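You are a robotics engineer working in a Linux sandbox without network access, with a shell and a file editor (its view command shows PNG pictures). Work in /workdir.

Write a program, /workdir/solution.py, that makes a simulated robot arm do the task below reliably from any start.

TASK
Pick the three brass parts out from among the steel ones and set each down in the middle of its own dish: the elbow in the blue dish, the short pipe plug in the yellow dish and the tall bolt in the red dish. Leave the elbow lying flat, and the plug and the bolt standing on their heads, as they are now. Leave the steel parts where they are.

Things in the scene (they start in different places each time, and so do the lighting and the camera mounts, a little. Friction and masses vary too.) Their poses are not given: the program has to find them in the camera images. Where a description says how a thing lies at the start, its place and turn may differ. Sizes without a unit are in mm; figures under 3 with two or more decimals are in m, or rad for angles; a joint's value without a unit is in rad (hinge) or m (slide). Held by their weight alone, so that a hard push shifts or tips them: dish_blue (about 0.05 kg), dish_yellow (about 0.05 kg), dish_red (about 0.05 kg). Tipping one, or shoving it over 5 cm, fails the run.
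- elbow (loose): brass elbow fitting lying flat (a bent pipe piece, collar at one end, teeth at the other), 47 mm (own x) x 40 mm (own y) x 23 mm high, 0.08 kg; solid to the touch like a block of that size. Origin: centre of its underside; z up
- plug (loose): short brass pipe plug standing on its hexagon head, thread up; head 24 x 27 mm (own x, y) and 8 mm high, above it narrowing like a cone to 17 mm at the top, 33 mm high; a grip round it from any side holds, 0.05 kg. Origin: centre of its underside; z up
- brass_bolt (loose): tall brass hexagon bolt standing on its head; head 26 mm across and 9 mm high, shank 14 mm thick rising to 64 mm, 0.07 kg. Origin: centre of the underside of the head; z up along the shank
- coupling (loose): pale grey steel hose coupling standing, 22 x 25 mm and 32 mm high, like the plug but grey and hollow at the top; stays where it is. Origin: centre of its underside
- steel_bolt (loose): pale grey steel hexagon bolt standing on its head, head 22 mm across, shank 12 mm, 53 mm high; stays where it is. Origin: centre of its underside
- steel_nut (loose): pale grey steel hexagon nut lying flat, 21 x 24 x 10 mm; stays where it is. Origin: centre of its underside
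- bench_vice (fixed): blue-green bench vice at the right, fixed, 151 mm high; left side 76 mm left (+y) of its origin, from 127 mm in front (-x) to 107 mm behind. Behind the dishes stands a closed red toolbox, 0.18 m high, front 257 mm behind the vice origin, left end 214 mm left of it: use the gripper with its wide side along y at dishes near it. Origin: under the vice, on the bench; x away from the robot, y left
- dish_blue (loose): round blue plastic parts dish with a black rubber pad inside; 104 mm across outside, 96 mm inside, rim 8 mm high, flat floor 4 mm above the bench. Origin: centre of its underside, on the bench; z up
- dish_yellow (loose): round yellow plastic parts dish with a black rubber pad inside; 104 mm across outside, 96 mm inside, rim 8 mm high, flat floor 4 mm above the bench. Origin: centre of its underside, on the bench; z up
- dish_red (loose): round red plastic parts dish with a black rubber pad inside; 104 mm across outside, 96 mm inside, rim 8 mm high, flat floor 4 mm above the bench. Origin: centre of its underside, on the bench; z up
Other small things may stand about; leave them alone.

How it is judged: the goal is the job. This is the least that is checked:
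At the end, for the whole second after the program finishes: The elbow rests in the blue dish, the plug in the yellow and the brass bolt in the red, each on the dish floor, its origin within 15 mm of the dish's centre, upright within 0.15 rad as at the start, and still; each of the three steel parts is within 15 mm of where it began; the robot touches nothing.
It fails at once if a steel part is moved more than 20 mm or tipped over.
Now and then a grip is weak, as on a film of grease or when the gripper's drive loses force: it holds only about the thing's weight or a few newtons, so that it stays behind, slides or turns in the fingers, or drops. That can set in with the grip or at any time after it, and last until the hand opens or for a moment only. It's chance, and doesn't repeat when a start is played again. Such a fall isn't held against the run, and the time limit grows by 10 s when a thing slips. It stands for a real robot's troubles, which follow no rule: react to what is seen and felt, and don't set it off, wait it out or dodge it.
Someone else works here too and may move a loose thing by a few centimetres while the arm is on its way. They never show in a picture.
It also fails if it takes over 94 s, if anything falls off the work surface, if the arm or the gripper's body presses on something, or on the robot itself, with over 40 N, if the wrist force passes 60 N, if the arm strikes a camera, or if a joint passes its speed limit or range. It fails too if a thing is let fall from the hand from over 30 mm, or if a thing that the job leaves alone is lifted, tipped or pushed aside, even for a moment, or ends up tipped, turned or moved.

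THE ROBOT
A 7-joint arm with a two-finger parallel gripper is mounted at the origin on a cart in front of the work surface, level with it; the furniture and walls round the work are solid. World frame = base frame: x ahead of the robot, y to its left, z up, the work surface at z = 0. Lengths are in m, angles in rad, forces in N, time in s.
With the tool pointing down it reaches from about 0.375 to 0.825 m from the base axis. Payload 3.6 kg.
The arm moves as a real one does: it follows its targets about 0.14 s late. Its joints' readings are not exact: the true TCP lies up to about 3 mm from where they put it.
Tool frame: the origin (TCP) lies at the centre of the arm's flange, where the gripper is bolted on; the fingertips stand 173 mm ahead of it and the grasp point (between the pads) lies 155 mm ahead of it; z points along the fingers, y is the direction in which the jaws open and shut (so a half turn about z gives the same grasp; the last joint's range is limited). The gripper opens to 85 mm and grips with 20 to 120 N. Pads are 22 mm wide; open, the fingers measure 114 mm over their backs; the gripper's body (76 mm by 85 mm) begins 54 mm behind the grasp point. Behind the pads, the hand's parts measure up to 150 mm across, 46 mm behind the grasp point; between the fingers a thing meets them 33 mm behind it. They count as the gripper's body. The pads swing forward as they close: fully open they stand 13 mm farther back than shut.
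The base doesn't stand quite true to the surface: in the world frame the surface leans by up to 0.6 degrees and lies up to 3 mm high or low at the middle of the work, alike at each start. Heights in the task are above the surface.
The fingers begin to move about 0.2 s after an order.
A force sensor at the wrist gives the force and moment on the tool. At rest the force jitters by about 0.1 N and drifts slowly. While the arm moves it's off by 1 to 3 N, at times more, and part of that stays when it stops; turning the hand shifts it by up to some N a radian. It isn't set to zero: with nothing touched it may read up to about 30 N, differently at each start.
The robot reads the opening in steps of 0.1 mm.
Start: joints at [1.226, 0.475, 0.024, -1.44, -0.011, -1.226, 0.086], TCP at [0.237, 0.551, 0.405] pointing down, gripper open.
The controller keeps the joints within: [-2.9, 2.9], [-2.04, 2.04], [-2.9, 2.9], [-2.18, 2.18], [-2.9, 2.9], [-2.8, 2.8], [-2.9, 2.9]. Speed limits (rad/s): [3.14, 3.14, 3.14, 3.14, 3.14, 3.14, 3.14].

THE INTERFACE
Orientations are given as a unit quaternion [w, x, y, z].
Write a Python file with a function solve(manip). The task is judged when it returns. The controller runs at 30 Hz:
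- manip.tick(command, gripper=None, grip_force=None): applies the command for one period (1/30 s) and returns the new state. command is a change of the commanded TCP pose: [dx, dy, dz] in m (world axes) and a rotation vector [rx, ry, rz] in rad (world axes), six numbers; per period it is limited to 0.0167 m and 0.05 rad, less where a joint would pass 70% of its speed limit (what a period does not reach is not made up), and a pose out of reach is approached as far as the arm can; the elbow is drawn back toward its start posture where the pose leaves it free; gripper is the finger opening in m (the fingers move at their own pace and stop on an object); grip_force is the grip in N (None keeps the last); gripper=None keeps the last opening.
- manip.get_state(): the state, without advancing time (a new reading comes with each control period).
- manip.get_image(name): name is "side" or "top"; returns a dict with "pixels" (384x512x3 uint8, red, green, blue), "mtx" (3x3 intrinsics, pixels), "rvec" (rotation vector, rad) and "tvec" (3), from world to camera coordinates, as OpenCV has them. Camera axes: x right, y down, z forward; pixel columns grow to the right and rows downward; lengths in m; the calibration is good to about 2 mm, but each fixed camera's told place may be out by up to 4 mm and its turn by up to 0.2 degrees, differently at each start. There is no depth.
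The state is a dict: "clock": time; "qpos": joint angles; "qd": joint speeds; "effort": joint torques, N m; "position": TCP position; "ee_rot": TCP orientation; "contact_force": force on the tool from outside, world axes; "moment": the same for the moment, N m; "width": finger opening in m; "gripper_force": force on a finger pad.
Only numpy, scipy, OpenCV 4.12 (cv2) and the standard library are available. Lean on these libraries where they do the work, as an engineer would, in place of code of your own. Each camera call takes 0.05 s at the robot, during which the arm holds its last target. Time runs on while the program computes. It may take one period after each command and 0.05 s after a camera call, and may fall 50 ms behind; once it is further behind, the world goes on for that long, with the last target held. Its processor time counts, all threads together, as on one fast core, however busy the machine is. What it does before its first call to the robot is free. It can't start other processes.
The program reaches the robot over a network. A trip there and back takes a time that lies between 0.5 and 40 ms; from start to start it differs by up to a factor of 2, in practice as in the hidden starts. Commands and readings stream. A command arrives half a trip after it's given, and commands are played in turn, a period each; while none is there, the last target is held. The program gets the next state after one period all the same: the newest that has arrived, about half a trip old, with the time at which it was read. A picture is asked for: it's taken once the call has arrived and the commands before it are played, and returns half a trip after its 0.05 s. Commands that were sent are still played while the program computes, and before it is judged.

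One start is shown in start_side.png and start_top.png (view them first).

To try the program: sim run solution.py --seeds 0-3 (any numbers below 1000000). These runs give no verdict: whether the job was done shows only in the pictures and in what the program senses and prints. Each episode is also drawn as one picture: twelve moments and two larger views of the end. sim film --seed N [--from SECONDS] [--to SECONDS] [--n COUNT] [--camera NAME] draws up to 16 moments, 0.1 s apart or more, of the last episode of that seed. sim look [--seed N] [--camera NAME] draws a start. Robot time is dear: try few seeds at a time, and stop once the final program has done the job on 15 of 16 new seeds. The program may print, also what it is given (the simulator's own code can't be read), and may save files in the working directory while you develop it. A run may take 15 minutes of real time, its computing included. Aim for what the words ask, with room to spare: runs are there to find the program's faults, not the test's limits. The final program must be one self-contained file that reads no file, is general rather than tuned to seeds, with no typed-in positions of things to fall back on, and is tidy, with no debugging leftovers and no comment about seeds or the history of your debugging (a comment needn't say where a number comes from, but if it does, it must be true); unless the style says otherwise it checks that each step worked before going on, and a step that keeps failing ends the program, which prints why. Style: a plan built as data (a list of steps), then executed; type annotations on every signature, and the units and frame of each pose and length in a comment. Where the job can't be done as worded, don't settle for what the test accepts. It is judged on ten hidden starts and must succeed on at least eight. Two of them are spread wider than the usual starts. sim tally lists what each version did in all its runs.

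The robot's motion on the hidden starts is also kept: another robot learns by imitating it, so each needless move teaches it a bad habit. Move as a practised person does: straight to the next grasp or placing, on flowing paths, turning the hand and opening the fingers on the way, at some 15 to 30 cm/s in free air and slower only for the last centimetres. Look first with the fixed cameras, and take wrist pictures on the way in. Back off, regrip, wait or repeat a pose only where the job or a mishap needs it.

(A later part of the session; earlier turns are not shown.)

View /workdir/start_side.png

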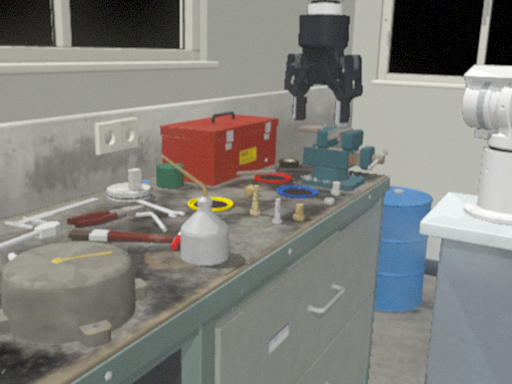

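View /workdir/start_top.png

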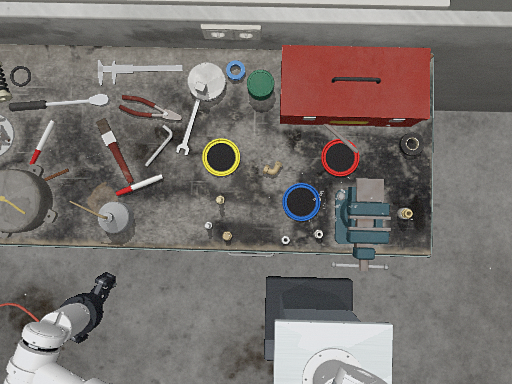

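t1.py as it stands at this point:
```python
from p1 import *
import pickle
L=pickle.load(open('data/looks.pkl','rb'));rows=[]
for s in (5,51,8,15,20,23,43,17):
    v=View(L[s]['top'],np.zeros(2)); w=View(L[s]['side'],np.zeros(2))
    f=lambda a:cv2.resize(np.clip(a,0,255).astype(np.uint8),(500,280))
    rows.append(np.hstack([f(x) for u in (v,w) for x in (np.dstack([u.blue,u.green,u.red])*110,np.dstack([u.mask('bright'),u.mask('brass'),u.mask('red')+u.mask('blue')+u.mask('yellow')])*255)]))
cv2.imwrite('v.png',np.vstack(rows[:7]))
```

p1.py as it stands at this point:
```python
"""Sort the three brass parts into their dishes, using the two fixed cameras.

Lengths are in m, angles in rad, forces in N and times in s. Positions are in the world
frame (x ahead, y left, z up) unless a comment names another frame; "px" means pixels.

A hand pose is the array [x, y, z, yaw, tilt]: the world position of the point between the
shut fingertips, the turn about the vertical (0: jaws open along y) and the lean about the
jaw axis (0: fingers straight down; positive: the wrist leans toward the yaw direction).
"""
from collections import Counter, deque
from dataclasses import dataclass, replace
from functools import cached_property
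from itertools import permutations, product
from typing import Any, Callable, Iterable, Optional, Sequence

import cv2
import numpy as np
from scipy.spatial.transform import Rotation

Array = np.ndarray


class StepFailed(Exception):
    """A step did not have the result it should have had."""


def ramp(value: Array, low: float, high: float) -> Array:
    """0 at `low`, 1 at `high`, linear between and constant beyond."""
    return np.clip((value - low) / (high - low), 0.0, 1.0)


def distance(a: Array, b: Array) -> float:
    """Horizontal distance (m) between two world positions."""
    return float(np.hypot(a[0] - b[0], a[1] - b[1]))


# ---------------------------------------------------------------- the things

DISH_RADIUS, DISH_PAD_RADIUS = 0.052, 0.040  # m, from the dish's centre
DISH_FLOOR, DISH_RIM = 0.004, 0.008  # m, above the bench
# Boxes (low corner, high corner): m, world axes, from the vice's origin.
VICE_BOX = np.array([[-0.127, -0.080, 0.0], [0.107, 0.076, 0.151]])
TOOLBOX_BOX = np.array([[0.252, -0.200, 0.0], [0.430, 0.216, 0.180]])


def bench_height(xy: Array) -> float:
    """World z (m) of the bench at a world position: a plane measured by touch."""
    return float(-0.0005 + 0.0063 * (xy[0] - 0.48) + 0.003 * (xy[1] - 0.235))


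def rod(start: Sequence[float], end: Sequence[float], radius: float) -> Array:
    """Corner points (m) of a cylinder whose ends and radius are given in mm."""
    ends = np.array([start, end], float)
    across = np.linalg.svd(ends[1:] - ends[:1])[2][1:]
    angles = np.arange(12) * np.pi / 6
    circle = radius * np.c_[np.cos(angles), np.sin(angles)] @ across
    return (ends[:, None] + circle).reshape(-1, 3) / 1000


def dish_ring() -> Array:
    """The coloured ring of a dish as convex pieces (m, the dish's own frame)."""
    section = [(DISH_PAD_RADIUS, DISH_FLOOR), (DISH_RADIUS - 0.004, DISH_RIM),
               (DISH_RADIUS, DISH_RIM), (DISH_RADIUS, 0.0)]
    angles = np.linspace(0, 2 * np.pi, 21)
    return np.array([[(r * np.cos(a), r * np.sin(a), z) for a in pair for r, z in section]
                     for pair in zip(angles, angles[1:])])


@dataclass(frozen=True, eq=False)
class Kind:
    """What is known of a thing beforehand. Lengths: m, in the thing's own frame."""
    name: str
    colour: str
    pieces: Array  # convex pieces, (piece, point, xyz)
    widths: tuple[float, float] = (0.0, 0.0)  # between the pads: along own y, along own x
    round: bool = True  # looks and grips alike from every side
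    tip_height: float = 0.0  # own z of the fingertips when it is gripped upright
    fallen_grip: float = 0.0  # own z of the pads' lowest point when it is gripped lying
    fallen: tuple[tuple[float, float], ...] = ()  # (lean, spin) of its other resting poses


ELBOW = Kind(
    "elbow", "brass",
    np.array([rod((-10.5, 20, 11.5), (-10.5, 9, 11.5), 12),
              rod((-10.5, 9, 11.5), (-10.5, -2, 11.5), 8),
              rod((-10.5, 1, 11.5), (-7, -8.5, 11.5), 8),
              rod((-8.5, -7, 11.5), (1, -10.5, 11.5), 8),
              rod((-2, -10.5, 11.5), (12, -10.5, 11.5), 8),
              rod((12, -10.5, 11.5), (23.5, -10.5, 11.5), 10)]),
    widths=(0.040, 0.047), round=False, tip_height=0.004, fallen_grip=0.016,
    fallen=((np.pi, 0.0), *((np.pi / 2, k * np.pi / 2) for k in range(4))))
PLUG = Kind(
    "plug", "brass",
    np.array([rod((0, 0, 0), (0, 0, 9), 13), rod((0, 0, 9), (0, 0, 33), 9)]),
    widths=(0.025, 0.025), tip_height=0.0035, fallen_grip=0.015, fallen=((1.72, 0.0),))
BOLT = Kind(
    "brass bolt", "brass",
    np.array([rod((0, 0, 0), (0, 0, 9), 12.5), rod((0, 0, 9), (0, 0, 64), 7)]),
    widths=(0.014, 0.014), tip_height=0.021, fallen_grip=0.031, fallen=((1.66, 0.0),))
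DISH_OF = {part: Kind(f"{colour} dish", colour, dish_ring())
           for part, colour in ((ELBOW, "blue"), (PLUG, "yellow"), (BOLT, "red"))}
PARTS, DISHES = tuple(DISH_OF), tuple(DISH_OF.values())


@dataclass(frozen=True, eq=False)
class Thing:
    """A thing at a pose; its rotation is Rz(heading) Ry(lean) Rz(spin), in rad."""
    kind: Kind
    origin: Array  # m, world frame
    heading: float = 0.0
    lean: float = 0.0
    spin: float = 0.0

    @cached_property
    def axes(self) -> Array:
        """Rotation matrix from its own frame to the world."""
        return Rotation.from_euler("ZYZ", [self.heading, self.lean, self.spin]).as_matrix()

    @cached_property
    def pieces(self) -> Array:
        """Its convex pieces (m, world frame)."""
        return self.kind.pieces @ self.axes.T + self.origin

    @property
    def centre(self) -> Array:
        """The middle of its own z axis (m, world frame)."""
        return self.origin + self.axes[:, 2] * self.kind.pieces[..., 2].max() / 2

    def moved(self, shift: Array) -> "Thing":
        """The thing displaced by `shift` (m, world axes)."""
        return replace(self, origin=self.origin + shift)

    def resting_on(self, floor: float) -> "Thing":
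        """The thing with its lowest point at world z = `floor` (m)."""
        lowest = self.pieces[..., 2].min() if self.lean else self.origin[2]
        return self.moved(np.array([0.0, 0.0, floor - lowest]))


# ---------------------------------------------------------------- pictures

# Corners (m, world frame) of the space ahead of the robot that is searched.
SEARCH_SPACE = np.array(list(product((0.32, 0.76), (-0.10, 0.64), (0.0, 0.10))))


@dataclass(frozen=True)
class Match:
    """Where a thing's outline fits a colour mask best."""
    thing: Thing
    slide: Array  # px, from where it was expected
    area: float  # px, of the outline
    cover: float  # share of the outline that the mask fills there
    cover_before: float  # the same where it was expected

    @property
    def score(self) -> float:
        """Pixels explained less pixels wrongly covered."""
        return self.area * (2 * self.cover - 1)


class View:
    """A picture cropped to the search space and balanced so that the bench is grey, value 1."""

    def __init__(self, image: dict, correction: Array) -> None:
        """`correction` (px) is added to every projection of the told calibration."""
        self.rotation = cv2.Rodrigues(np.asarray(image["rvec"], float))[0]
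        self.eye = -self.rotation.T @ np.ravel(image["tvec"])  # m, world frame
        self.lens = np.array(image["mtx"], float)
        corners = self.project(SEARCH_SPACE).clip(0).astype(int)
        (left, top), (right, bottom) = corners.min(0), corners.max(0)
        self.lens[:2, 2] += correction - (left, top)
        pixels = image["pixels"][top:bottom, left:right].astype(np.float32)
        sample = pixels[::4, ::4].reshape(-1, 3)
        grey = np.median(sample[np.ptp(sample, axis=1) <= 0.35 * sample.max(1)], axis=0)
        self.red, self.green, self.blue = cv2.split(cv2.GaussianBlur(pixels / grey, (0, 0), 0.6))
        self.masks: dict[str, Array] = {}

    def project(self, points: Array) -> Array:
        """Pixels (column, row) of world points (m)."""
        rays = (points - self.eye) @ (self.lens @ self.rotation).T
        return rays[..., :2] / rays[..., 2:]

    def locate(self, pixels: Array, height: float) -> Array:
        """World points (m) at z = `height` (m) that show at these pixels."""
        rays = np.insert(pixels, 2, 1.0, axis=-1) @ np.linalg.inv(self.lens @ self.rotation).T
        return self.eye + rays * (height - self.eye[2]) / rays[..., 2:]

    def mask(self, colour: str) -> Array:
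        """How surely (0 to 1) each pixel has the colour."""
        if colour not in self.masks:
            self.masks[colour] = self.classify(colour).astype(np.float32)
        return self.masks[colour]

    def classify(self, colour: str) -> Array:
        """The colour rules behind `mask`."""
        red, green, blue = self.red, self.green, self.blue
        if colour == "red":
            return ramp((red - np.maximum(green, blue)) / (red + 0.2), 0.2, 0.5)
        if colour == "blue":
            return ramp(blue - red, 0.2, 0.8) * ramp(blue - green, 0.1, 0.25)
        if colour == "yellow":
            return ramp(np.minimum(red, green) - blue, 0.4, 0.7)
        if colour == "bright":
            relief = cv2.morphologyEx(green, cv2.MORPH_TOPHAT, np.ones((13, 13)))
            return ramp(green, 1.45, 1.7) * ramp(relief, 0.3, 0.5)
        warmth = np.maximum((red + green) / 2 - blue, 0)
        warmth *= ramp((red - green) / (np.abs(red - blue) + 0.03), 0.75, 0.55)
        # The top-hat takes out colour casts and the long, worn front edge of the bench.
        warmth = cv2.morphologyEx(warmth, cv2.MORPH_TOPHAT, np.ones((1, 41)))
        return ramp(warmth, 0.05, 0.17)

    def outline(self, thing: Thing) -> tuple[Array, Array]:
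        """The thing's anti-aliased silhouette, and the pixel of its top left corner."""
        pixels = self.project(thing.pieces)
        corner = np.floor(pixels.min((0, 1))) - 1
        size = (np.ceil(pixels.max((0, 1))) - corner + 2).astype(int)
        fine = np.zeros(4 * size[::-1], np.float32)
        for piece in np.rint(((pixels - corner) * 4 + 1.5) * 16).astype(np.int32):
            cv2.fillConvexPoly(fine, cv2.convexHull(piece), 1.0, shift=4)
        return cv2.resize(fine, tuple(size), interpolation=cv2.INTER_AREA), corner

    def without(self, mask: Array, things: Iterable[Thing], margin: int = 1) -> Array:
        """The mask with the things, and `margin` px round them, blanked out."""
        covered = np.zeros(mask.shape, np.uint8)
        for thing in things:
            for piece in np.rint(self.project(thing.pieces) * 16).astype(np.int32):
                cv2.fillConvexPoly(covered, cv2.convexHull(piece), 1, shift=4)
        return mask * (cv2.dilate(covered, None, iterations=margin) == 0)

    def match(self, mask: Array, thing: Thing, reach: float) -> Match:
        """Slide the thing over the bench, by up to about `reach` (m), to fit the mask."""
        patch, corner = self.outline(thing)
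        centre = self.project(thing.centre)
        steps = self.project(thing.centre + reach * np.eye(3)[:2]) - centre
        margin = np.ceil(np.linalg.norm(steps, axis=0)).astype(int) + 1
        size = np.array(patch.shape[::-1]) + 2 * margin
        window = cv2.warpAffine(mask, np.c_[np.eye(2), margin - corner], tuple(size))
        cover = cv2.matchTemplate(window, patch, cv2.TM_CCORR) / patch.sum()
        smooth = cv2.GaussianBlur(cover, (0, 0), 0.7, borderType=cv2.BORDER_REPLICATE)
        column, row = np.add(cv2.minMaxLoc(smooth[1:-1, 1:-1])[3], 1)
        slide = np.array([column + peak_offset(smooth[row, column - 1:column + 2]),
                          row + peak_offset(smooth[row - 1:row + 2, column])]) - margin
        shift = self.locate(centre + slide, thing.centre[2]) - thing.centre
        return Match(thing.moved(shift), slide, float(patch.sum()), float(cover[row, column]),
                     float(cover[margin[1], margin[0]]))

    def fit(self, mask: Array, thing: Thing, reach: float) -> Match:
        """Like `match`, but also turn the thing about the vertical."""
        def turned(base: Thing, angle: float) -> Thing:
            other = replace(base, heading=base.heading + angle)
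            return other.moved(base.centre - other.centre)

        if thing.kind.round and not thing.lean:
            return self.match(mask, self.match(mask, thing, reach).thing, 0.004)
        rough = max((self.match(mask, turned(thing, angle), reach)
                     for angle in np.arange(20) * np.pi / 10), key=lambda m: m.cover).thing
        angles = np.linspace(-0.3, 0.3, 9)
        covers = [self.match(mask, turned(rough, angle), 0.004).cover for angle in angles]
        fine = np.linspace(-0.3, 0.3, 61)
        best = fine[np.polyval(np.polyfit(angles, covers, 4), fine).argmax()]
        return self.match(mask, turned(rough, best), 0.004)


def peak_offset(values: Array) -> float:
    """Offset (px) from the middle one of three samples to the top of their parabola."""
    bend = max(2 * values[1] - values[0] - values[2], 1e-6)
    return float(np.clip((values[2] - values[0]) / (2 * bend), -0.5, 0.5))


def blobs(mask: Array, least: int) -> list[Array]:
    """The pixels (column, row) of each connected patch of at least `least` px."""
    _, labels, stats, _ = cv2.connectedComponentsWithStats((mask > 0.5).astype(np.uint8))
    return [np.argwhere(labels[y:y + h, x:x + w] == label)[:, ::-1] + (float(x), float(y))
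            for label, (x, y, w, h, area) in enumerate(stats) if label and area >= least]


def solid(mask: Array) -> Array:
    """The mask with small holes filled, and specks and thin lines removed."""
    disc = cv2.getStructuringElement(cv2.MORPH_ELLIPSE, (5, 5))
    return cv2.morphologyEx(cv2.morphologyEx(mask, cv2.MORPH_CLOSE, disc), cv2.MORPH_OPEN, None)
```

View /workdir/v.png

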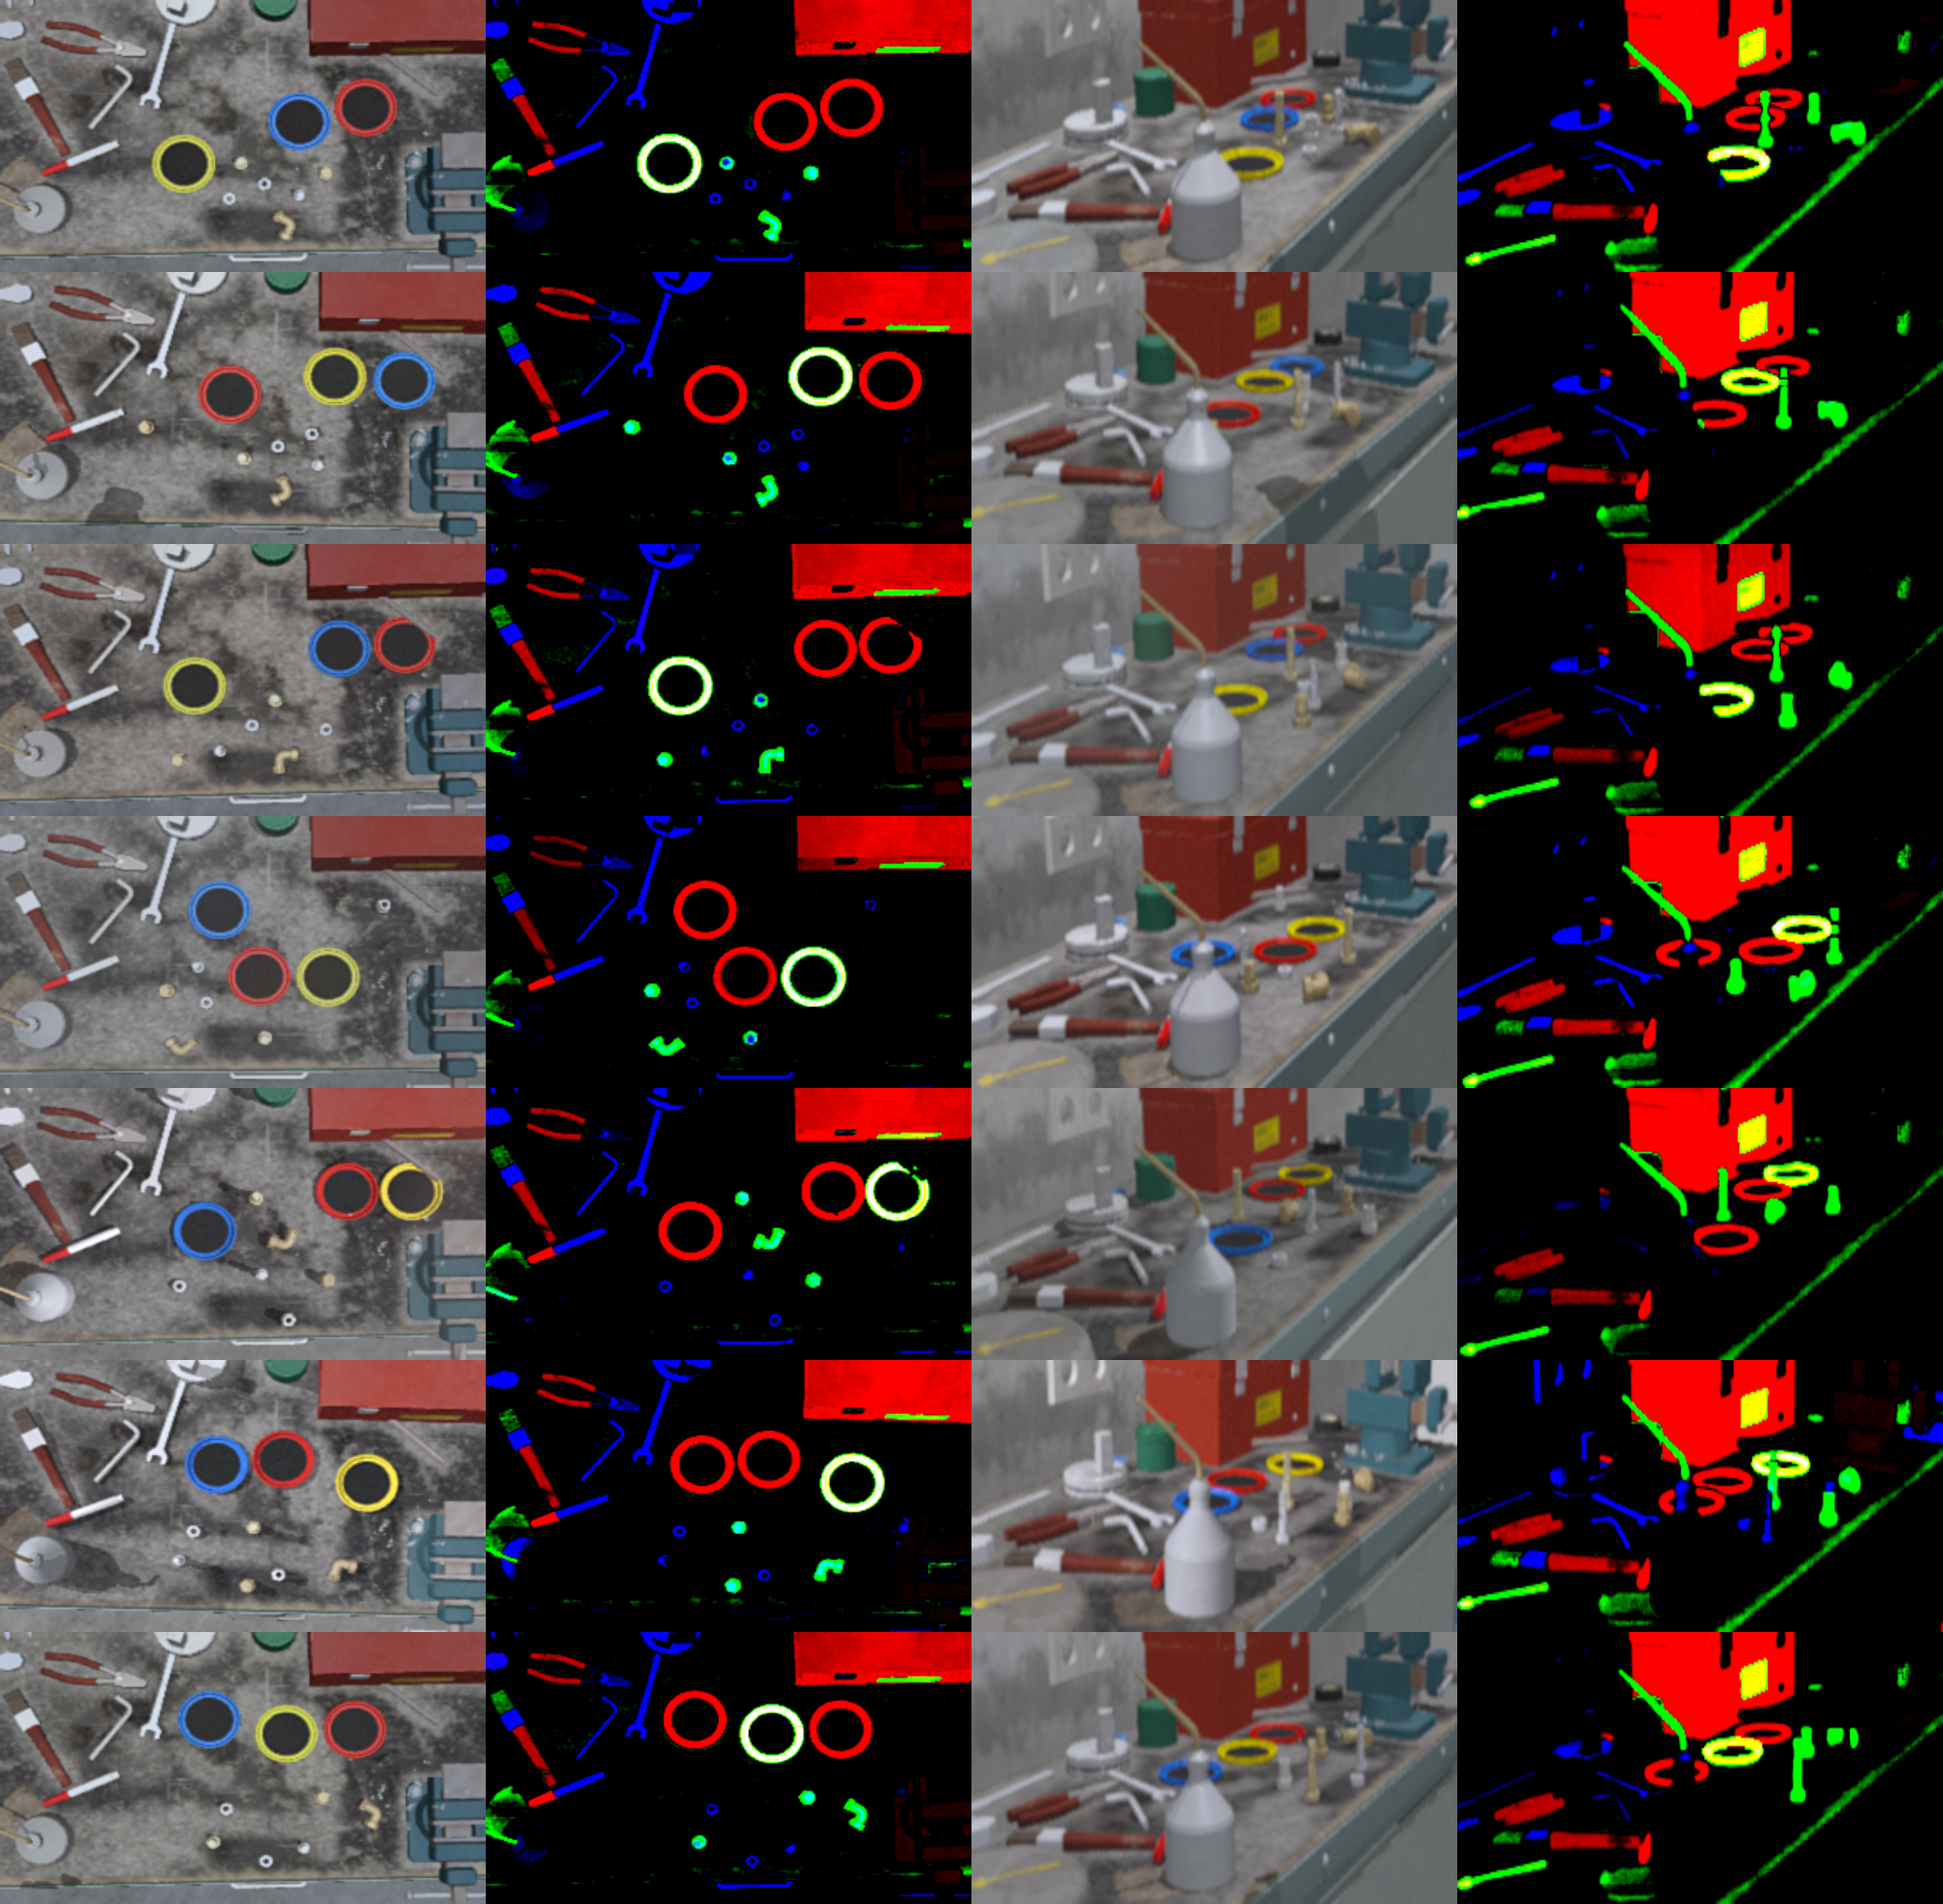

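```bash
cd /workdir; sed -i 's/ramp(green, 1.45, 1.7) \* ramp(relief, 0.3, 0.5)/ramp(green, 1.3, 1.5) * ramp(relief, 0.25, 0.45)/; s/(-0.10, 0.64)/(-0.10, 0.68)/' p1.py
cat > p2.py <<'E'


# ---------------------------------------------------------------- the robot's shape

FINGER_LENGTH = 0.173  # m, from the TCP to the shut fingertips along tool z
PAD_HALF_WIDTH = 0.011  # m, along tool x
FULL_OPENING = 0.085  # m
SHOULDER_HEIGHT, UPPER_ARM, FOREARM, WRIST_LENGTH = 0.248, 0.489, 0.396, 0.143  # m
WRIST_OFFSET = 0.046  # m, to the right of the upper arm's plane
# Centre of the open finger's outer end as the top camera sees it at the start (m, tool frame).
FINGER_MARK = np.array([0.0, 0.0620, 0.1150])


def hand_axes(pose: Array) -> Array:
    """Rotation matrices from the tool frame to the world for hand poses."""
    return Rotation.from_euler("ZY", pose[..., 3:]).as_matrix() * (1, -1, -1)


def pad_setback(opening: float) -> float:
    """How far (m, along tool z) the pads stand behind their shut place at an opening (m)."""
    return 0.013 * (opening / FULL_OPENING) ** 3


def hand_boxes(opening: float) -> Array:
    """Boxes (low corner, high corner) round the hand: m, tool axes, from the shut fingertips."""
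    half, back = opening / 2, pad_setback(opening)
    slabs = [(PAD_HALF_WIDTH, half + 0.0145, 0.0, back + 0.038),  # half x, half y, from, to
             (0.018, half + 0.024, back + 0.038, back + 0.046),
             (0.020, half + 0.034, back + 0.046, 0.072),
             (0.020, 0.063 + 0.012 * opening / FULL_OPENING, 0.072, 0.115),
             (0.038, 0.043, 0.072, 0.115),
             (0.045, 0.045, 0.115, 0.270),
             (0.085, 0.085, 0.270, 0.360)]
    return np.array([[(-x, -y, -far), (x, y, -near)] for x, y, near, far in slabs])


def box_gap(points: Array, box: Array) -> Array:
    """Signed distances (m) from points to a box given in the same frame."""
    beyond = np.maximum(box[0] - points, points - box[1])
    return np.linalg.norm(np.maximum(beyond, 0), axis=-1) + np.minimum(beyond.max(-1), 0)


def arm_posture(poses: Array) -> tuple[Array, Array, Array]:
    """Elbow and wrist (m, world frame) for hand poses, and whether each is well within reach."""
    axes = hand_axes(poses)
    wrist = poses[:, :3] - axes[..., 2] * (FINGER_LENGTH + WRIST_LENGTH)
    out = np.sqrt(np.maximum((wrist[:, :2] ** 2).sum(1) - WRIST_OFFSET ** 2, 1e-6))
    up = wrist[:, 2] - SHOULDER_HEIGHT
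    swing = np.arctan2(wrist[:, 1], wrist[:, 0]) + np.arctan2(WRIST_OFFSET, out)
    bend = np.arccos(np.clip((out ** 2 + up ** 2 - UPPER_ARM ** 2 - FOREARM ** 2)
                             / (2 * UPPER_ARM * FOREARM), -1, 1))
    stoop = np.arctan2(out, up) - np.arctan2(FOREARM * np.sin(bend),
                                             UPPER_ARM + FOREARM * np.cos(bend))
    elbow = Rotation.from_euler("ZY", np.c_[swing, stoop]).apply([0, 0, UPPER_ARM])
    forearm = Rotation.from_euler("ZY", np.c_[swing, stoop + bend]).as_matrix()
    local = forearm.transpose(0, 2, 1) @ axes
    joint5 = np.arctan2(local[:, 1, 2], local[:, 0, 2])
    joint6 = np.arccos(local[:, 2, 2].clip(-1, 1))
    joint7 = np.arctan2(-local[:, 2, 1], local[:, 2, 0])
    joint7 += 2 * np.pi * np.round((swing - poses[:, 3] - joint7) / (2 * np.pi))
    easy = ((0.4 < bend) & (bend < 2.17) & (np.abs(joint5) < 1.9)
            & (0.35 < joint6) & (joint6 < 2.2) & (np.abs(joint7) < 2.6))
    return elbow + (0, 0, SHOULDER_HEIGHT), wrist, easy


def sight_gap(eye: Array, poses: Array, spots: Array) -> Array:
    """How far (m, on the bench) each spot lies outside what the arm hides from a camera above.

    `eye` and `spots` are world positions (m); the result is indexed (hand pose, spot).
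    """
    elbow, wrist, _ = arm_posture(poses)
    left = np.cross((0, 0, 1), wrist - elbow)
    left /= np.linalg.norm(left, axis=1, keepdims=True)
    palm = poses[:, :3] + 0.25 * (wrist - poses[:, :3])
    links = [(poses[:, :3], palm, 0.045), (palm, palm, 0.070), (palm, wrist, 0.048),
             (wrist, wrist + 0.06 * left, 0.052), (wrist + 0.05 * left, elbow, 0.062)]  # radii, m
    gaps = []
    for start, end, radius in links:
        centres = np.linspace(start, end, 8)[:, :, None]
        scale = eye[2] / (eye[2] - centres[..., 2])
        shadows = eye[:2] + (centres[..., :2] - eye[:2]) * scale[..., None]
        gaps.append(np.linalg.norm(shadows - spots[:, :2], axis=-1) - radius * scale)
    return np.min(gaps, axis=(0, 1))


# ---------------------------------------------------------------- the scene

def finger_offset(image: dict, state: dict) -> Array:
    """The top camera's calibration error (px), from where it shows the open hand's finger."""
    tool = Rotation.from_quat(np.roll(state["ee_rot"], -1))
    points = state["position"] + tool.apply([FINGER_MARK, FINGER_MARK + (0, 0.01, 0)])
    told, beyond = cv2.projectPoints(points, image["rvec"], image["tvec"], image["mtx"],
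                                     None)[0][:, 0]
    outward = (beyond - told) / np.linalg.norm(beyond - told)
    # A 30 px square round the mark, in quarter pixels, its columns running outward.
    basis = np.array([outward, (-outward[1], outward[0])]).T / 4
    grey = cv2.warpAffine(image["pixels"].mean(2), np.c_[basis, told - basis @ (60, 60)],
                          (121, 121), flags=cv2.INTER_LINEAR | cv2.WARP_INVERSE_MAP)
    dark = (grey < np.percentile(grey, (15, 70)).mean()).astype(np.float32)
    fingers = blobs(cv2.morphologyEx(dark, cv2.MORPH_CLOSE, np.ones((13, 13))), 2000)
    if len(fingers) != 1:
        return np.zeros(2)
    end = fingers[0][fingers[0][:, 0] > np.sort(fingers[0][:, 0])[-150] - 40]
    offset = basis @ (end.mean(0) - 60)
    return offset if np.linalg.norm(offset) < 5 else np.zeros(2)


class Scene:
    """What stands where on the bench, kept up to date from the pictures."""

    def __init__(self, top_image: dict, side_image: dict, state: dict) -> None:
        """Survey the bench from the first two pictures, taken with the arm out of the way."""
        self.correction = {"top": finger_offset(top_image, state)}  # px
        top = View(top_image, self.correction["top"])
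        self.eye = top.eye  # m, world frame
        self.things: dict[Kind, Thing] = {}
        self.fixtures = self.find_fixtures(top)  # boxes, m, world frame
        self.find_dishes(top)
        self.correction["side"] = self.align(View(side_image, np.zeros(2)))
        side = View(side_image, self.correction["side"])
        self.find_parts(top, side)
        self.steel = self.find_steel(top)  # m, world frame
        self.clutter = self.find_clutter(top)  # spheres (x, y, z, radius), m, world frame
        # Pixels that have a thing's colour without belonging to it.
        self.backdrop = {
            (name, colour): cv2.dilate(view.without(
                view.mask(colour) if name == "side" else solid(view.mask(colour)),
                self.things.values(), 3), None)
            for name, view in (("top", top), ("side", side))
            for colour in ("brass", "blue", "yellow", "red")}

    @staticmethod
    def find_fixtures(top: View) -> Array:
        """The vice and the toolbox, placed by the toolbox's front left corner."""
        red = cv2.morphologyEx(top.mask("red"), cv2.MORPH_OPEN, np.ones((11, 11)))
        found = blobs(red, 600)
        if not found:
            raise StepFailed("the toolbox is not in the picture")
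        points = top.locate(max(found, key=len), 0.0)
        corner = np.array([np.percentile(points[:, 0], 1), np.percentile(points[:, 1], 99.5), 0])
        return np.array([VICE_BOX, TOOLBOX_BOX]) + corner - (0.257, 0.214, 0)

    def find_dishes(self, top: View) -> None:
        """Each dish is the one ring of its colour."""
        for kind in DISHES:
            mask = top.mask(kind.colour)
            patch, _ = top.outline(Thing(kind, top.eye * (1, 1, 0)))
            best = cv2.minMaxLoc(cv2.matchTemplate(mask, patch, cv2.TM_SQDIFF))[2]
            centre = top.locate(best + np.array(patch.shape[::-1]) / 2, 0.0)
            match = top.fit(mask, Thing(kind, centre).resting_on(bench_height(centre)), 0.01)
            if match.cover < 0.5:
                raise StepFailed(f"the {kind.name} is not in the picture")
            self.things[kind] = match.thing

    def align(self, side: View) -> Array:
        """The correction (px) with which the side camera sees the dishes where they are."""
        matches = [side.match(side.mask(kind.colour), self.things[kind], 0.05) for kind in DISHES]
        return np.average([m.slide for m in matches], 0, [m.cover ** 6 + 1e-9 for m in matches])

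    def in_work_area(self, spot: Array) -> bool:
        """Whether a world position (m) is on the open bench and within the arm's reach."""
        return bool(0.37 < np.hypot(*spot[:2]) < 0.83 and spot[0] > self.fixtures[0, 0, 0] + 0.04
                    and min(box_gap(spot, box) for box in self.fixtures) > 0.004)

    def find_parts(self, top: View, side: View) -> None:
        """Tell the brass parts apart by outline, by height and by the bolt's paler alloy."""
        mask = solid(top.without(top.mask("brass"), self.things.values(), 2))
        side_mask = side.without(side.mask("brass"), [self.things[DISH_OF[PLUG]]])
        candidates = []
        for blob in blobs(mask, 30):
            spot = top.locate(blob.mean(0), 0.012)
            if len(blob) > 350 or not self.in_work_area(spot):
                continue
            pixels = tuple(blob.astype(int).T[::-1])
            red, green, blue = (plane[pixels].mean() for plane in (top.red, top.green, top.blue))
            redness = np.clip((red - green) / (red - blue), -0.2, 0.4)
            options = {}
            for kind in PARTS:
                if kind is ELBOW and len(blob) < 100:
                    continue
                match = top.fit(mask, Thing(kind, spot).resting_on(bench_height(spot)), 0.008)
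                likeness = 2 * match.cover * match.area / (match.area + len(blob))
                profile = side.match(side_mask, match.thing, 0.002)
                if likeness > 0.65:
                    options[kind] = match.thing, (
                        3 * likeness + min(green, 1.5) + profile.area * (profile.cover - 0.3) / 300
                        + 3 * redness * {PLUG: 1, BOLT: -1}.get(kind, 0))
            candidates.append(options)
        choices = [[options[kind] for kind, options in zip(PARTS, chosen)]
                   for chosen in permutations(candidates, len(PARTS))
                   if all(kind in options for kind, options in zip(PARTS, chosen))]
        if not choices:
            raise StepFailed("the three brass parts are not all in the picture")
        for thing, _ in max(choices, key=lambda choice: sum(merit for _, merit in choice)):
            self.things[thing.kind] = thing

    def find_steel(self, top: View) -> list[Array]:
        """World positions (m) of the small, bright, roundish things that are not brass."""
        spots = []
        for blob in blobs(solid(top.without(top.mask("bright"), self.things.values())), 14):
            centre, size, _ = cv2.minAreaRect(blob.astype(np.float32))
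            spot = top.locate(np.array(centre), 0.02)
            if 3 <= min(size) and max(size) <= 12 and self.in_work_area(spot):
                spots.append(spot)
        return spots

    def find_clutter(self, top: View) -> Array:
        """Spheres (x, y, z, radius; m, world frame) over flat bright tools and round cans."""
        spheres = [np.empty((0, 4))]
        for blob in blobs(top.without(top.mask("bright"), self.things.values(), 2), 60):
            if np.ptp(blob, axis=0).max() > 20 and top.green[tuple(blob.astype(int).T[::-1])].mean() > 1.6:
                spheres.append(np.insert(top.locate(blob[::8], 0.006), 3, 0.005, axis=1))
        grey = (top.blue * 120).clip(0, 255).astype(np.uint8)
        circles = cv2.HoughCircles(grey, cv2.HOUGH_GRADIENT, 1, 25, param1=80, param2=17,
                                   minRadius=14, maxRadius=20)
        for circle in [] if circles is None else circles[0]:
            spot = top.locate(circle[:2].astype(float), 0.05)
            known = [thing.centre for thing in self.things.values()]
            if min(distance(spot, other) for other in known) > 0.055:
                spheres.append([(*spot[:2], z, 0.047) for z in (0.01, 0.035, 0.06, 0.09)])
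        return np.vstack(spheres)
E
cat > t2.py <<'E'
exec(open('p1.py').read()+open('p2.py').read())
import pickle,time,glob
np.set_printoptions(precision=3,suppress=True,linewidth=200)
L=pickle.load(open('data/looks.pkl','rb'));rows=[]
st=pickle.load(open(sorted(glob.glob('data/g_*'))[0],'rb'))['state']
for s in L:
    t=time.process_time(); sc=Scene(L[s]['top'],L[s]['side'],st); t=time.process_time()-t
    v=View(L[s]['top'],sc.correction['top']); w=View(L[s]['side'],sc.correction['side'])
    print(s,'%.2f'%t,sc.correction['top'].round(1),(sc.fixtures[0,0]-VICE_BOX[0])[:2],len(sc.steel),len(sc.clutter),sc.clutter[sc.clutter[:,2]==.09,:2].ravel(),
      [ (round(m.cover,2),*m.slide.round(1).tolist()) for m in [w.match(w.without(w.mask(k.colour),[t for t in sc.things.values() if t.kind is not k and t.kind.colour in('brass','yellow')]),sc.things[k],.02) for k in PARTS+DISHES]])
E
python3 t2.py
```

```text
0 0.06 [-1.8 -0.9] [ 0.436 -0.063] 3 174 [0.422 0.601 0.596 0.425] [(0.83, 0.2, 0.4), (0.76, -0.2, -1.2), (0.28, 0.6, -1.7), (0.75, -0.2, 0.1), (0.4, -0.4, -0.0), (0.7, -0.0, -0.1)]
1 0.05 [-1.8 -1.6] [ 0.435 -0.063] 3 115 [0.421 0.592] [(0.58, -1.2, 1.3), (0.93, -0.1, -0.0), (0.6, 0.0, 0.3), (0.58, -0.4, 0.2), (0.86, -0.1, -0.1), (0.79, 0.1, -0.0)]
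2 0.04 [-2.  -1.5] [ 0.435 -0.062] 3 181 [0.42  0.595] [(0.95, -0.5, 0.7), (0.94, -0.2, 0.6), (0.93, -0.1, 0.7), (0.94, 0.0, 0.0), (0.6, -0.7, 0.1), (0.65, -0.2, -0.0)]
3 0.04 [-2.9 -2.3] [ 0.431 -0.066] 3 182 [0.419 0.589] [(0.77, -0.1, -0.0), (0.89, -0.4, 0.5), (0.75, -0.9, 0.1), (0.66, -0.8, -0.0), (0.71, 0.2, 0.2), (0.51, 2.1, -0.3)]
4 0.04 [-2.6 -1.6] [ 0.434 -0.065] 3 156 [ 0.426  0.6    0.445 -0.056] [(0.86, 0.2, 0.5), (0.94, -0.1, 0.3), (0.62, -0.4, -0.7), (0.65, -0.2, 0.1), (0.86, 0.3, 0.2), (0.89, 0.1, -0.2)]
5 0.04 [-1.7 -0.6] [ 0.438 -0.063] 3 162 [0.424 0.591] [(0.92, 0.4, 0.1), (0.89, -0.1, -0.3), (0.79, 0.2, -0.3), (0.67, -0.2, -0.1), (0.66, 0.1, 0.2), (0.57, -0.1, -0.1)]
6 0.05 [-2.3 -2.2] [ 0.434 -0.066] 3 156 [0.42 0.59] [(0.98, 0.1, 0.1), (0.92, 0.2, 0.3), (0.81, -0.2, -0.1), (0.52, -0.3, -0.2), (0.8, 0.4, -0.2), (0.93, -0.2, 0.1)]
7 0.05 [-1.  -0.7] [ 0.436 -0.06 ] 3 191 [ 0.424  0.593  0.447 -0.054  0.393  0.123] [(0.86, -0.4, 1.0), (0.86, -0.4, 0.0), (0.68, -0.5, -1.1), (0.53, -0.2, -0.3), (0.75, 0.3, 0.0), (0.67, -1.1, 0.1)]
8 0.04 [-2. -1.] [ 0.435 -0.063] 3 163 [ 0.421  0.592  0.447 -0.058] [(0.94, -0.2, 0.2), (0.89, 0.1, 0.3), (0.8, 0.1, 0.3), (0.61, 0.0, -0.1), (0.59, 0.1, 0.2), (0.59, 0.0, -0.2)]
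9 0.04 [-1.9 -1.5] [ 0.435 -0.061] 3 119 [0.422 0.59 ] [(0.88, 0.0, -0.2), (0.94, 0.1, 0.4), (0.8, 0.1, -0.2), (0.35, 0.5, -0.0), (0.8, -0.0, -0.1), (0.63, 0.2, 0.1)]
10 0.05 [-2.  -2.1] [ 0.433 -0.063] 3 142 [0.421 0.593] [(0.65, -0.2, 1.2), (0.63, 1.3, 0.7), (0.64, -0.4, 0.1), (0.39, -0.6, 0.4), (0.74, -0.1, -0.1), (0.63, 0.1, 0.2)]
11 0.05 [-2.8 -2.8] [ 0.431 -0.063] 3 139 [0.416 0.592] [(0.95, -0.5, 0.4), (0.67, 1.3, -0.1), (0.76, -0.6, 0.4), (0.46, 0.8, -0.1), (0.93, -0.0, -0.1), (0.84, -0.1, 0.2)]
12 0.05 [-1.9 -1.6] [ 0.435 -0.064] 3 161 [0.42  0.591] [(0.95, -0.5, -0.4), (0.92, 0.0, -0.1), (0.82, 0.3, 0.7), (0.35, -0.9, 0.2), (0.7, -0.2, 0.1), (0.85, 0.1, -0.0)]
13 0.05 [-3.3 -1.1] [ 0.436 -0.066] 3 146 [0.422 0.59 ] [(0.66, 1.6, 0.6), (0.94, 0.0, 0.2), (0.25, -1.0, -3.5), (0.88, -0.0, -0.2), (0.82, 0.4, 0.1), (0.71, 0.0, 0.2)]
14 0.05 [-1.9 -0.8] [ 0.436 -0.062] 4 157 [ 0.427  0.587  0.448 -0.059] [(0.93, -0.5, 0.4), (0.71, -1.0, 0.1), (0.71, 0.6, 0.5), (0.77, -0.1, -0.1), (0.73, 0.4, 0.1), (0.42, -0.9, 0.8)]
15 0.05 [-2.7 -1.9] [ 0.435 -0.067] 3 150 [ 0.421  0.592  0.627  0.516  0.444 -0.057] [(0.95, 0.6, 0.4), (0.92, 0.4, 0.2), (0.72, 0.8, 0.2), (0.69, 0.0, 0.0), (0.83, -0.7, -0.1), (0.73, 0.2, 0.2)]
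16 0.04 [-2.7 -2.7] [ 0.431 -0.065] 3 134 [ 0.417  0.59   0.416  0.499  0.44  -0.058] [(0.83, -0.0, 0.2), (0.93, -0.3, 0.2), (0.5, -0.6, 0.8), (0.57, -0.1, -0.2), (0.62, -0.2, 0.2), (0.79, 0.2, 0.0)]
17 0.05 [-1.7 -1.5] [ 0.436 -0.064] 3 132 [ 0.448 -0.057  0.422  0.592] [(0.89, -0.1, -0.4), (0.93, -0.2, -0.1), (0.51, -0.5, -0.0), (0.49, -0.5, 0.3), (0.68, -0.3, -0.2), (0.8, 0.3, -0.1)]
18 0.05 [-3.2 -0.8] [ 0.436 -0.067] 3 153 [0.422 0.588] [(0.93, 0.6, 0.3), (0.58, -0.3, -0.1), (0.86, 0.5, -0.0), (0.69, -0.8, -0.4), (0.89, -0.4, 0.1), (0.59, -0.2, 0.6)]
19 0.05 [-2.5 -2.3] [ 0.432 -0.064] 3 158 [ 0.444 -0.061  0.419  0.589  0.638  0.146] [(0.95, -0.4, 0.5), (0.86, -0.7, 1.0), (0.49, -0.6, 0.3), (0.48, -0.2, -0.2), (0.49, 1.2, -0.1), (0.56, -0.8, 0.1)]
20 0.04 [-1.8 -1.7] [ 0.432 -0.062] 3 135 [ 0.415  0.591  0.444 -0.058] [(0.93, 0.2, 0.4), (0.9, -0.1, 0.1), (0.88, 0.0, -0.1), (0.79, 0.3, 0.1), (0.74, 0.0, -0.1), (0.6, -0.4, -0.1)]
21 0.05 [-2.5 -2. ] [ 0.437 -0.067] 3 132 [ 0.421  0.592  0.448 -0.058] [(0.94, -0.0, 0.2), (0.92, 0.0, 0.1), (0.86, -0.1, 0.3), (0.67, 0.2, 0.1), (0.83, 0.2, -0.1), (0.58, -1.3, 0.5)]
22 0.04 [-2.5 -1.3] [ 0.436 -0.067] 3 167 [0.421 0.59 ] [(0.96, 0.3, 0.3), (0.62, 1.7, 0.2), (0.68, -0.2, 0.5), (0.5, 0.1, 0.4), (0.82, -0.0, -0.0), (0.4, 0.2, 0.2)]
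23 0.04 [-1.9 -1.6] [ 0.435 -0.063] 3 183 [0.469 0.385 0.419 0.586] [(0.96, -0.7, 0.4), (0.97, -0.3, 0.9), (0.45, 0.8, 1.4), (0.57, -0.3, 0.4), (0.75, -0.2, -0.0), (0.8, 0.3, -0.1)]
24 0.05 [-2.8 -1.2] [ 0.439 -0.066] 3 153 [ 0.421  0.589  0.447 -0.058] [(0.95, -0.0, 0.3), (0.91, 0.3, 0.3), (0.84, 0.1, 1.2), (0.62, -0.2, 0.1), (0.61, -1.0, 0.3), (0.82, 0.3, -0.0)]
25 0.05 [-1.3 -0.6] [ 0.437 -0.062] 3 167 [0.423 0.591] [(0.97, -0.4, 0.0), (0.79, -0.4, 0.2), (0.92, 0.0, 0.3), (0.76, -0.1, 0.1), (0.71, 0.7, -0.3), (0.73, -0.3, 0.0)]
26 0.05 [-2.2 -0.2] [ 0.438 -0.062] 3 137 [0.429 0.592] [(0.95, 0.5, 0.6), (0.93, 0.4, 0.0), (0.88, 0.4, -0.1), (0.77, -0.5, 0.0), (0.72, -0.1, 0.1), (0.44, 1.0, -0.2)]
27 0.04 [-1.7 -0.6] [ 0.438 -0.063] 3 120 [ 0.447 -0.06   0.423  0.588] [(0.92, -0.0, -0.1), (0.47, -1.7, 0.1), (0.56, 0.3, 0.3), (0.67, -0.0, -0.3), (0.85, -0.0, -0.1), (0.72, 0.1, 0.2)]
28 0.05 [-2. -2.] [ 0.434 -0.063] 3 112 [ 0.419  0.593  0.444 -0.056  0.521  0.579  0.396  0.287] [(0.87, -0.2, 0.7), (0.95, 0.1, 0.2), (0.79, 0.3, -0.5), (0.65, 0.6, -0.1), (0.52, -0.2, 0.2), (0.66, -0.2, -0.1)]
29 0.05 [-2.7 -1.7] [ 0.432 -0.067] 3 145 [0.426 0.589] [(0.88, -0.4, 1.0), (0.84, -0.2, -0.7), (0.82, 0.1, 0.3), (0.48, -0.3, 0.3), (0.79, 0.0, -0.1), (0.68, 0.2, -0.1)]
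30 0.05 [-2.5 -2.5] [ 0.433 -0.065] 5 127 [0.42  0.588] [(0.96, -0.1, 0.6), (0.87, -0.2, 0.8), (0.77, 0.3, 0.4), (0.65, 0.3, -0.0), (0.93, -0.1, 0.0), (0.44, -0.0, 0.3)]
31 0.05 [-1.8 -2.1] [ 0.435 -0.063] 3 126 [ 0.422  0.592  0.444 -0.055] [(0.93, -0.2, 0.1), (0.9, 0.2, -0.7), (0.78, -0.1, -0.1), (0.62, 0.2, 0.3), (0.89, -0.0, -0.1), (0.45, -0.1, 0.1)]
32 0.05 [-2.1 -2.3] [ 0.433 -0.064] 3 174 [ 0.416  0.592  0.443 -0.06 ] [(0.79, 0.6, -0.2), (0.91, -0.2, -0.1), (0.89, -0.1, -0.5), (0.59, 0.2, -0.1), (0.87, -0.3, 0.1), (0.89, 0.2, -0.1)]
33 0.05 [-3.6 -1.3] [ 0.436 -0.067] 3 149 [0.421 0.585] [(0.94, -0.5, -0.4), (0.94, -0.1, 0.4), (0.48, 0.0, 0.0), (0.87, -0.1, 0.2), (0.68, 0.2, -0.4), (0.46, 1.2, -0.3)]
34 0.05 [-1.8 -1. ] [ 0.439 -0.065] 3 147 [0.421 0.591 0.642 0.512] [(0.92, 0.7, 0.5), (0.93, -0.0, -0.1), (0.85, -0.3, -0.2), (0.65, 0.1, 0.1), (0.73, -0.1, -0.2), (0.58, 0.2, -0.0)]
35 0.05 [-1.8 -1.9] [ 0.436 -0.068] 3 149 [ 0.421  0.594  0.449 -0.051] [(0.58, 6.3, 1.5), (0.95, 5.2, 2.2), (0.9, 5.3, 1.8), (0.72, 5.1, 2.3), (0.53, 6.1, 2.0), (0.71, 5.4, 2.0)]
36 0.04 [-2.9 -2.6] [ 0.433 -0.064] 3 135 [0.418 0.59 ] [(0.5, 0.4, 2.4), (0.71, 0.0, 0.5), (0.72, 0.6, -0.7), (0.62, 0.1, -0.1), (0.6, 0.3, -0.3), (0.9, -0.1, 0.1)]
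37 0.04 [-2.4 -1.1] [ 0.437 -0.064] 3 168 [0.42  0.593] [(0.96, -0.1, 0.1), (0.93, 0.2, 0.3), (0.32, 0.6, -3.2), (0.87, 0.0, 0.2), (0.82, 0.1, -0.1), (0.63, -0.5, -0.2)]
38 0.05 [-3.9 -2. ] [ 0.435 -0.067] 3 153 [0.42  0.591 0.697 0.43 ] [(0.93, 0.2, 0.2), (0.93, -0.1, -0.2), (0.72, -0.0, 0.7), (0.53, 0.4, -0.4), (0.69, 0.4, -0.1), (0.72, -0.1, 0.3)]
39 0.04 [-2.3 -0.5] [ 0.437 -0.064] 4 146 [0.421 0.59  0.39  0.357] [(0.91, 0.3, 0.5), (0.81, -0.4, -0.1), (0.83, 0.3, -0.2), (0.53, 0.3, -0.2), (0.86, -0.0, 0.1), (0.83, -0.1, -0.1)]
40 0.05 [-2.7 -1.8] [ 0.435 -0.065] 3 180 [0.421 0.59 ] [(0.94, -0.3, 0.4), (0.93, -0.3, 0.4), (0.49, -0.1, 0.8), (0.53, -0.2, 0.4), (0.49, 0.2, 0.5), (0.82, 0.1, -0.2)]
41 0.05 [-2.5 -2.4] [ 0.433 -0.065] 3 168 [0.628 0.527 0.418 0.59 ] [(0.92, -0.0, 0.2), (0.92, -0.2, -0.0), (0.9, -0.2, 0.2), (0.73, -0.1, 0.0), (0.48, -0.3, 0.4), (0.45, 0.6, -0.2)]
42 0.05 [-2.9 -2.6] [ 0.433 -0.067] 3 149 [0.42 0.59] [(0.94, 0.2, -0.1), (0.02, 3.2, -3.1), (0.77, 0.2, 1.0), (0.5, -0.3, -0.2), (0.65, 0.6, -0.1), (0.55, -0.4, 0.4)]
43 0.04 [-2.4 -1.1] [ 0.436 -0.065] 3 150 [ 0.446 -0.06   0.42   0.588] [(0.73, 0.5, 0.2), (0.72, 0.7, -0.1), (0.77, -0.0, 0.5), (0.57, -0.2, 0.2), (0.92, -0.1, -0.0), (0.69, 0.3, 0.0)]
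44 0.04 [-2.4 -1.9] [ 0.432 -0.064] 4 174 [ 0.444 -0.059  0.419  0.59   0.666  0.31 ] [(0.7, -0.1, -0.2), (0.94, -0.2, 0.3), (0.94, 0.1, 0.1), (0.35, -0.7, 0.7), (0.82, -0.1, -0.0), (0.65, 0.1, 0.1)]
45 0.04 [-1.8 -1.2] [ 0.435 -0.062] 3 156 [0.513 0.332 0.419 0.592 0.393 0.288] [(0.99, -0.7, 0.3), (0.93, -0.3, 0.7), (0.93, 0.1, 0.5), (0.73, -0.0, -0.1), (0.6, -0.8, 0.3), (0.72, 0.3, 0.0)]
46 0.04 [-2.2 -0.9] [ 0.436 -0.067] 3 175 [ 0.423  0.591  0.415  0.415  0.449 -0.051] [(0.94, -0.0, -0.0), (0.93, -0.0, 0.3), (0.52, 0.1, 0.5), (0.72, -0.1, 0.0), (0.62, 0.0, -0.1), (0.33, -1.3, 0.5)]
47 0.04 [-2.3 -1.2] [ 0.435 -0.063] 3 166 [0.627 0.48  0.416 0.59 ] [(0.96, 2.0, 1.4), (0.75, 2.3, 1.3), (0.88, 2.0, 1.0), (0.4, 2.1, 0.9), (0.74, 2.1, 0.8), (0.33, 2.6, 0.9)]
48 0.04 [-2.  -2.5] [ 0.431 -0.063] 4 106 [0.42 0.59] [(0.95, -0.5, 0.2), (0.24, -4.4, 0.3), (0.41, -0.4, 0.4), (0.69, -0.2, 0.2), (0.86, -0.0, -0.2), (0.54, 0.7, 0.2)]
49 0.04 [-2.6 -3.2] [ 0.431 -0.066] 3 149 [ 0.443 -0.06   0.418  0.589  0.635  0.356] [(0.63, -0.7, -1.0), (0.61, -0.1, 0.8), (0.85, 0.3, -0.4), (0.59, 0.3, -0.0), (0.66, 0.2, 0.1), (0.79, -0.3, -0.0)]
50 0.05 [-2.3 -2.5] [ 0.433 -0.062] 3 139 [0.417 0.592] [(0.94, -0.1, 0.5), (0.92, 0.2, 0.4), (0.9, 0.8, 0.0), (0.7, 0.1, 0.0), (0.56, -0.1, 0.3), (0.54, 0.2, -0.1)]
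51 0.03 [-2.6 -1.3] [ 0.436 -0.064] 3 164 [0.421 0.589] [(0.95, -0.1, 0.5), (0.08, 2.5, -3.5), (0.8, -0.2, 0.2), (0.61, 0.3, -0.2), (0.82, -0.5, 0.0), (0.61, -0.1, 0.5)]
52 0.05 [-2.6 -2.3] [ 0.431 -0.065] 3 183 [ 0.418  0.591  0.445 -0.048] [(0.41, 6.8, 2.3), (0.85, -0.2, 1.2), (0.61, -0.7, 1.1), (0.67, -0.8, -0.0), (0.68, -0.4, 0.1), (0.8, 0.2, -0.1)]
53 0.05 [-4.  -0.2] [ 0.44 -0.07] 3 129 [ 0.423  0.587  0.425  0.49   0.446 -0.067] [(0.6, 0.0, -0.0), (0.87, 0.2, -0.0), (0.89, -0.0, 0.4), (0.56, 0.5, -0.4), (0.89, -0.3, -0.1), (0.83, 0.1, 0.3)]
54 0.04 [-1.9 -1.7] [ 0.436 -0.065] 3 172 [ 0.421  0.593  0.444 -0.058] [(0.97, -0.3, 0.1), (0.92, 0.1, 0.3), (0.9, 0.1, -0.2), (0.88, 0.3, -0.2), (0.86, -0.1, -0.1), (0.75, -0.0, 0.2)]
55 0.04 [-1.8 -1.9] [ 0.434 -0.065] 3 156 [ 0.42   0.592  0.443 -0.057] [(0.92, -0.2, 0.4), (0.91, -0.3, 0.1), (0.86, -0.2, 0.4), (0.8, 0.0, -0.2), (0.53, 0.0, 0.1), (0.69, 0.1, 0.3)]
56 0.05 [-2.  -0.5] [ 0.438 -0.063] 5 102 [0.423 0.591 0.451 0.185] [(0.7, -0.9, 0.2), (0.95, -0.3, 0.2), (0.9, 0.4, 0.3), (0.7, 0.4, 0.4), (0.9, -0.1, -0.0), (0.69, 0.0, -0.0)]
57 0.04 [0. 0.] [ 0.438 -0.057] 3 182 [0.425 0.598 0.51  0.347] [(0.23, -2.3, -1.2), (0.63, -0.0, 1.0), (0.57, 1.0, -0.4), (0.88, 0.0, -0.0), (0.85, 0.0, -0.0), (0.42, -0.0, 0.3)]
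58 0.05 [-1.7 -1.1] [ 0.435 -0.064] 3 180 [ 0.42   0.592  0.446 -0.056  0.438  0.062] [(0.97, 0.1, 0.6), (0.94, -0.2, 0.5), (0.9, -0.2, 0.3), (0.63, -0.2, -0.0), (0.53, -0.2, 0.3), (0.84, 0.0, 0.0)]
59 0.05 [-1.6 -1. ] [ 0.436 -0.062] 3 149 [0.422 0.595] [(0.75, -1.0, 0.3), (0.68, 0.4, -1.0), (0.93, 0.0, -0.2), (0.88, -0.2, -0.0), (0.89, 0.0, 0.1), (0.67, 0.2, -0.2)]
```

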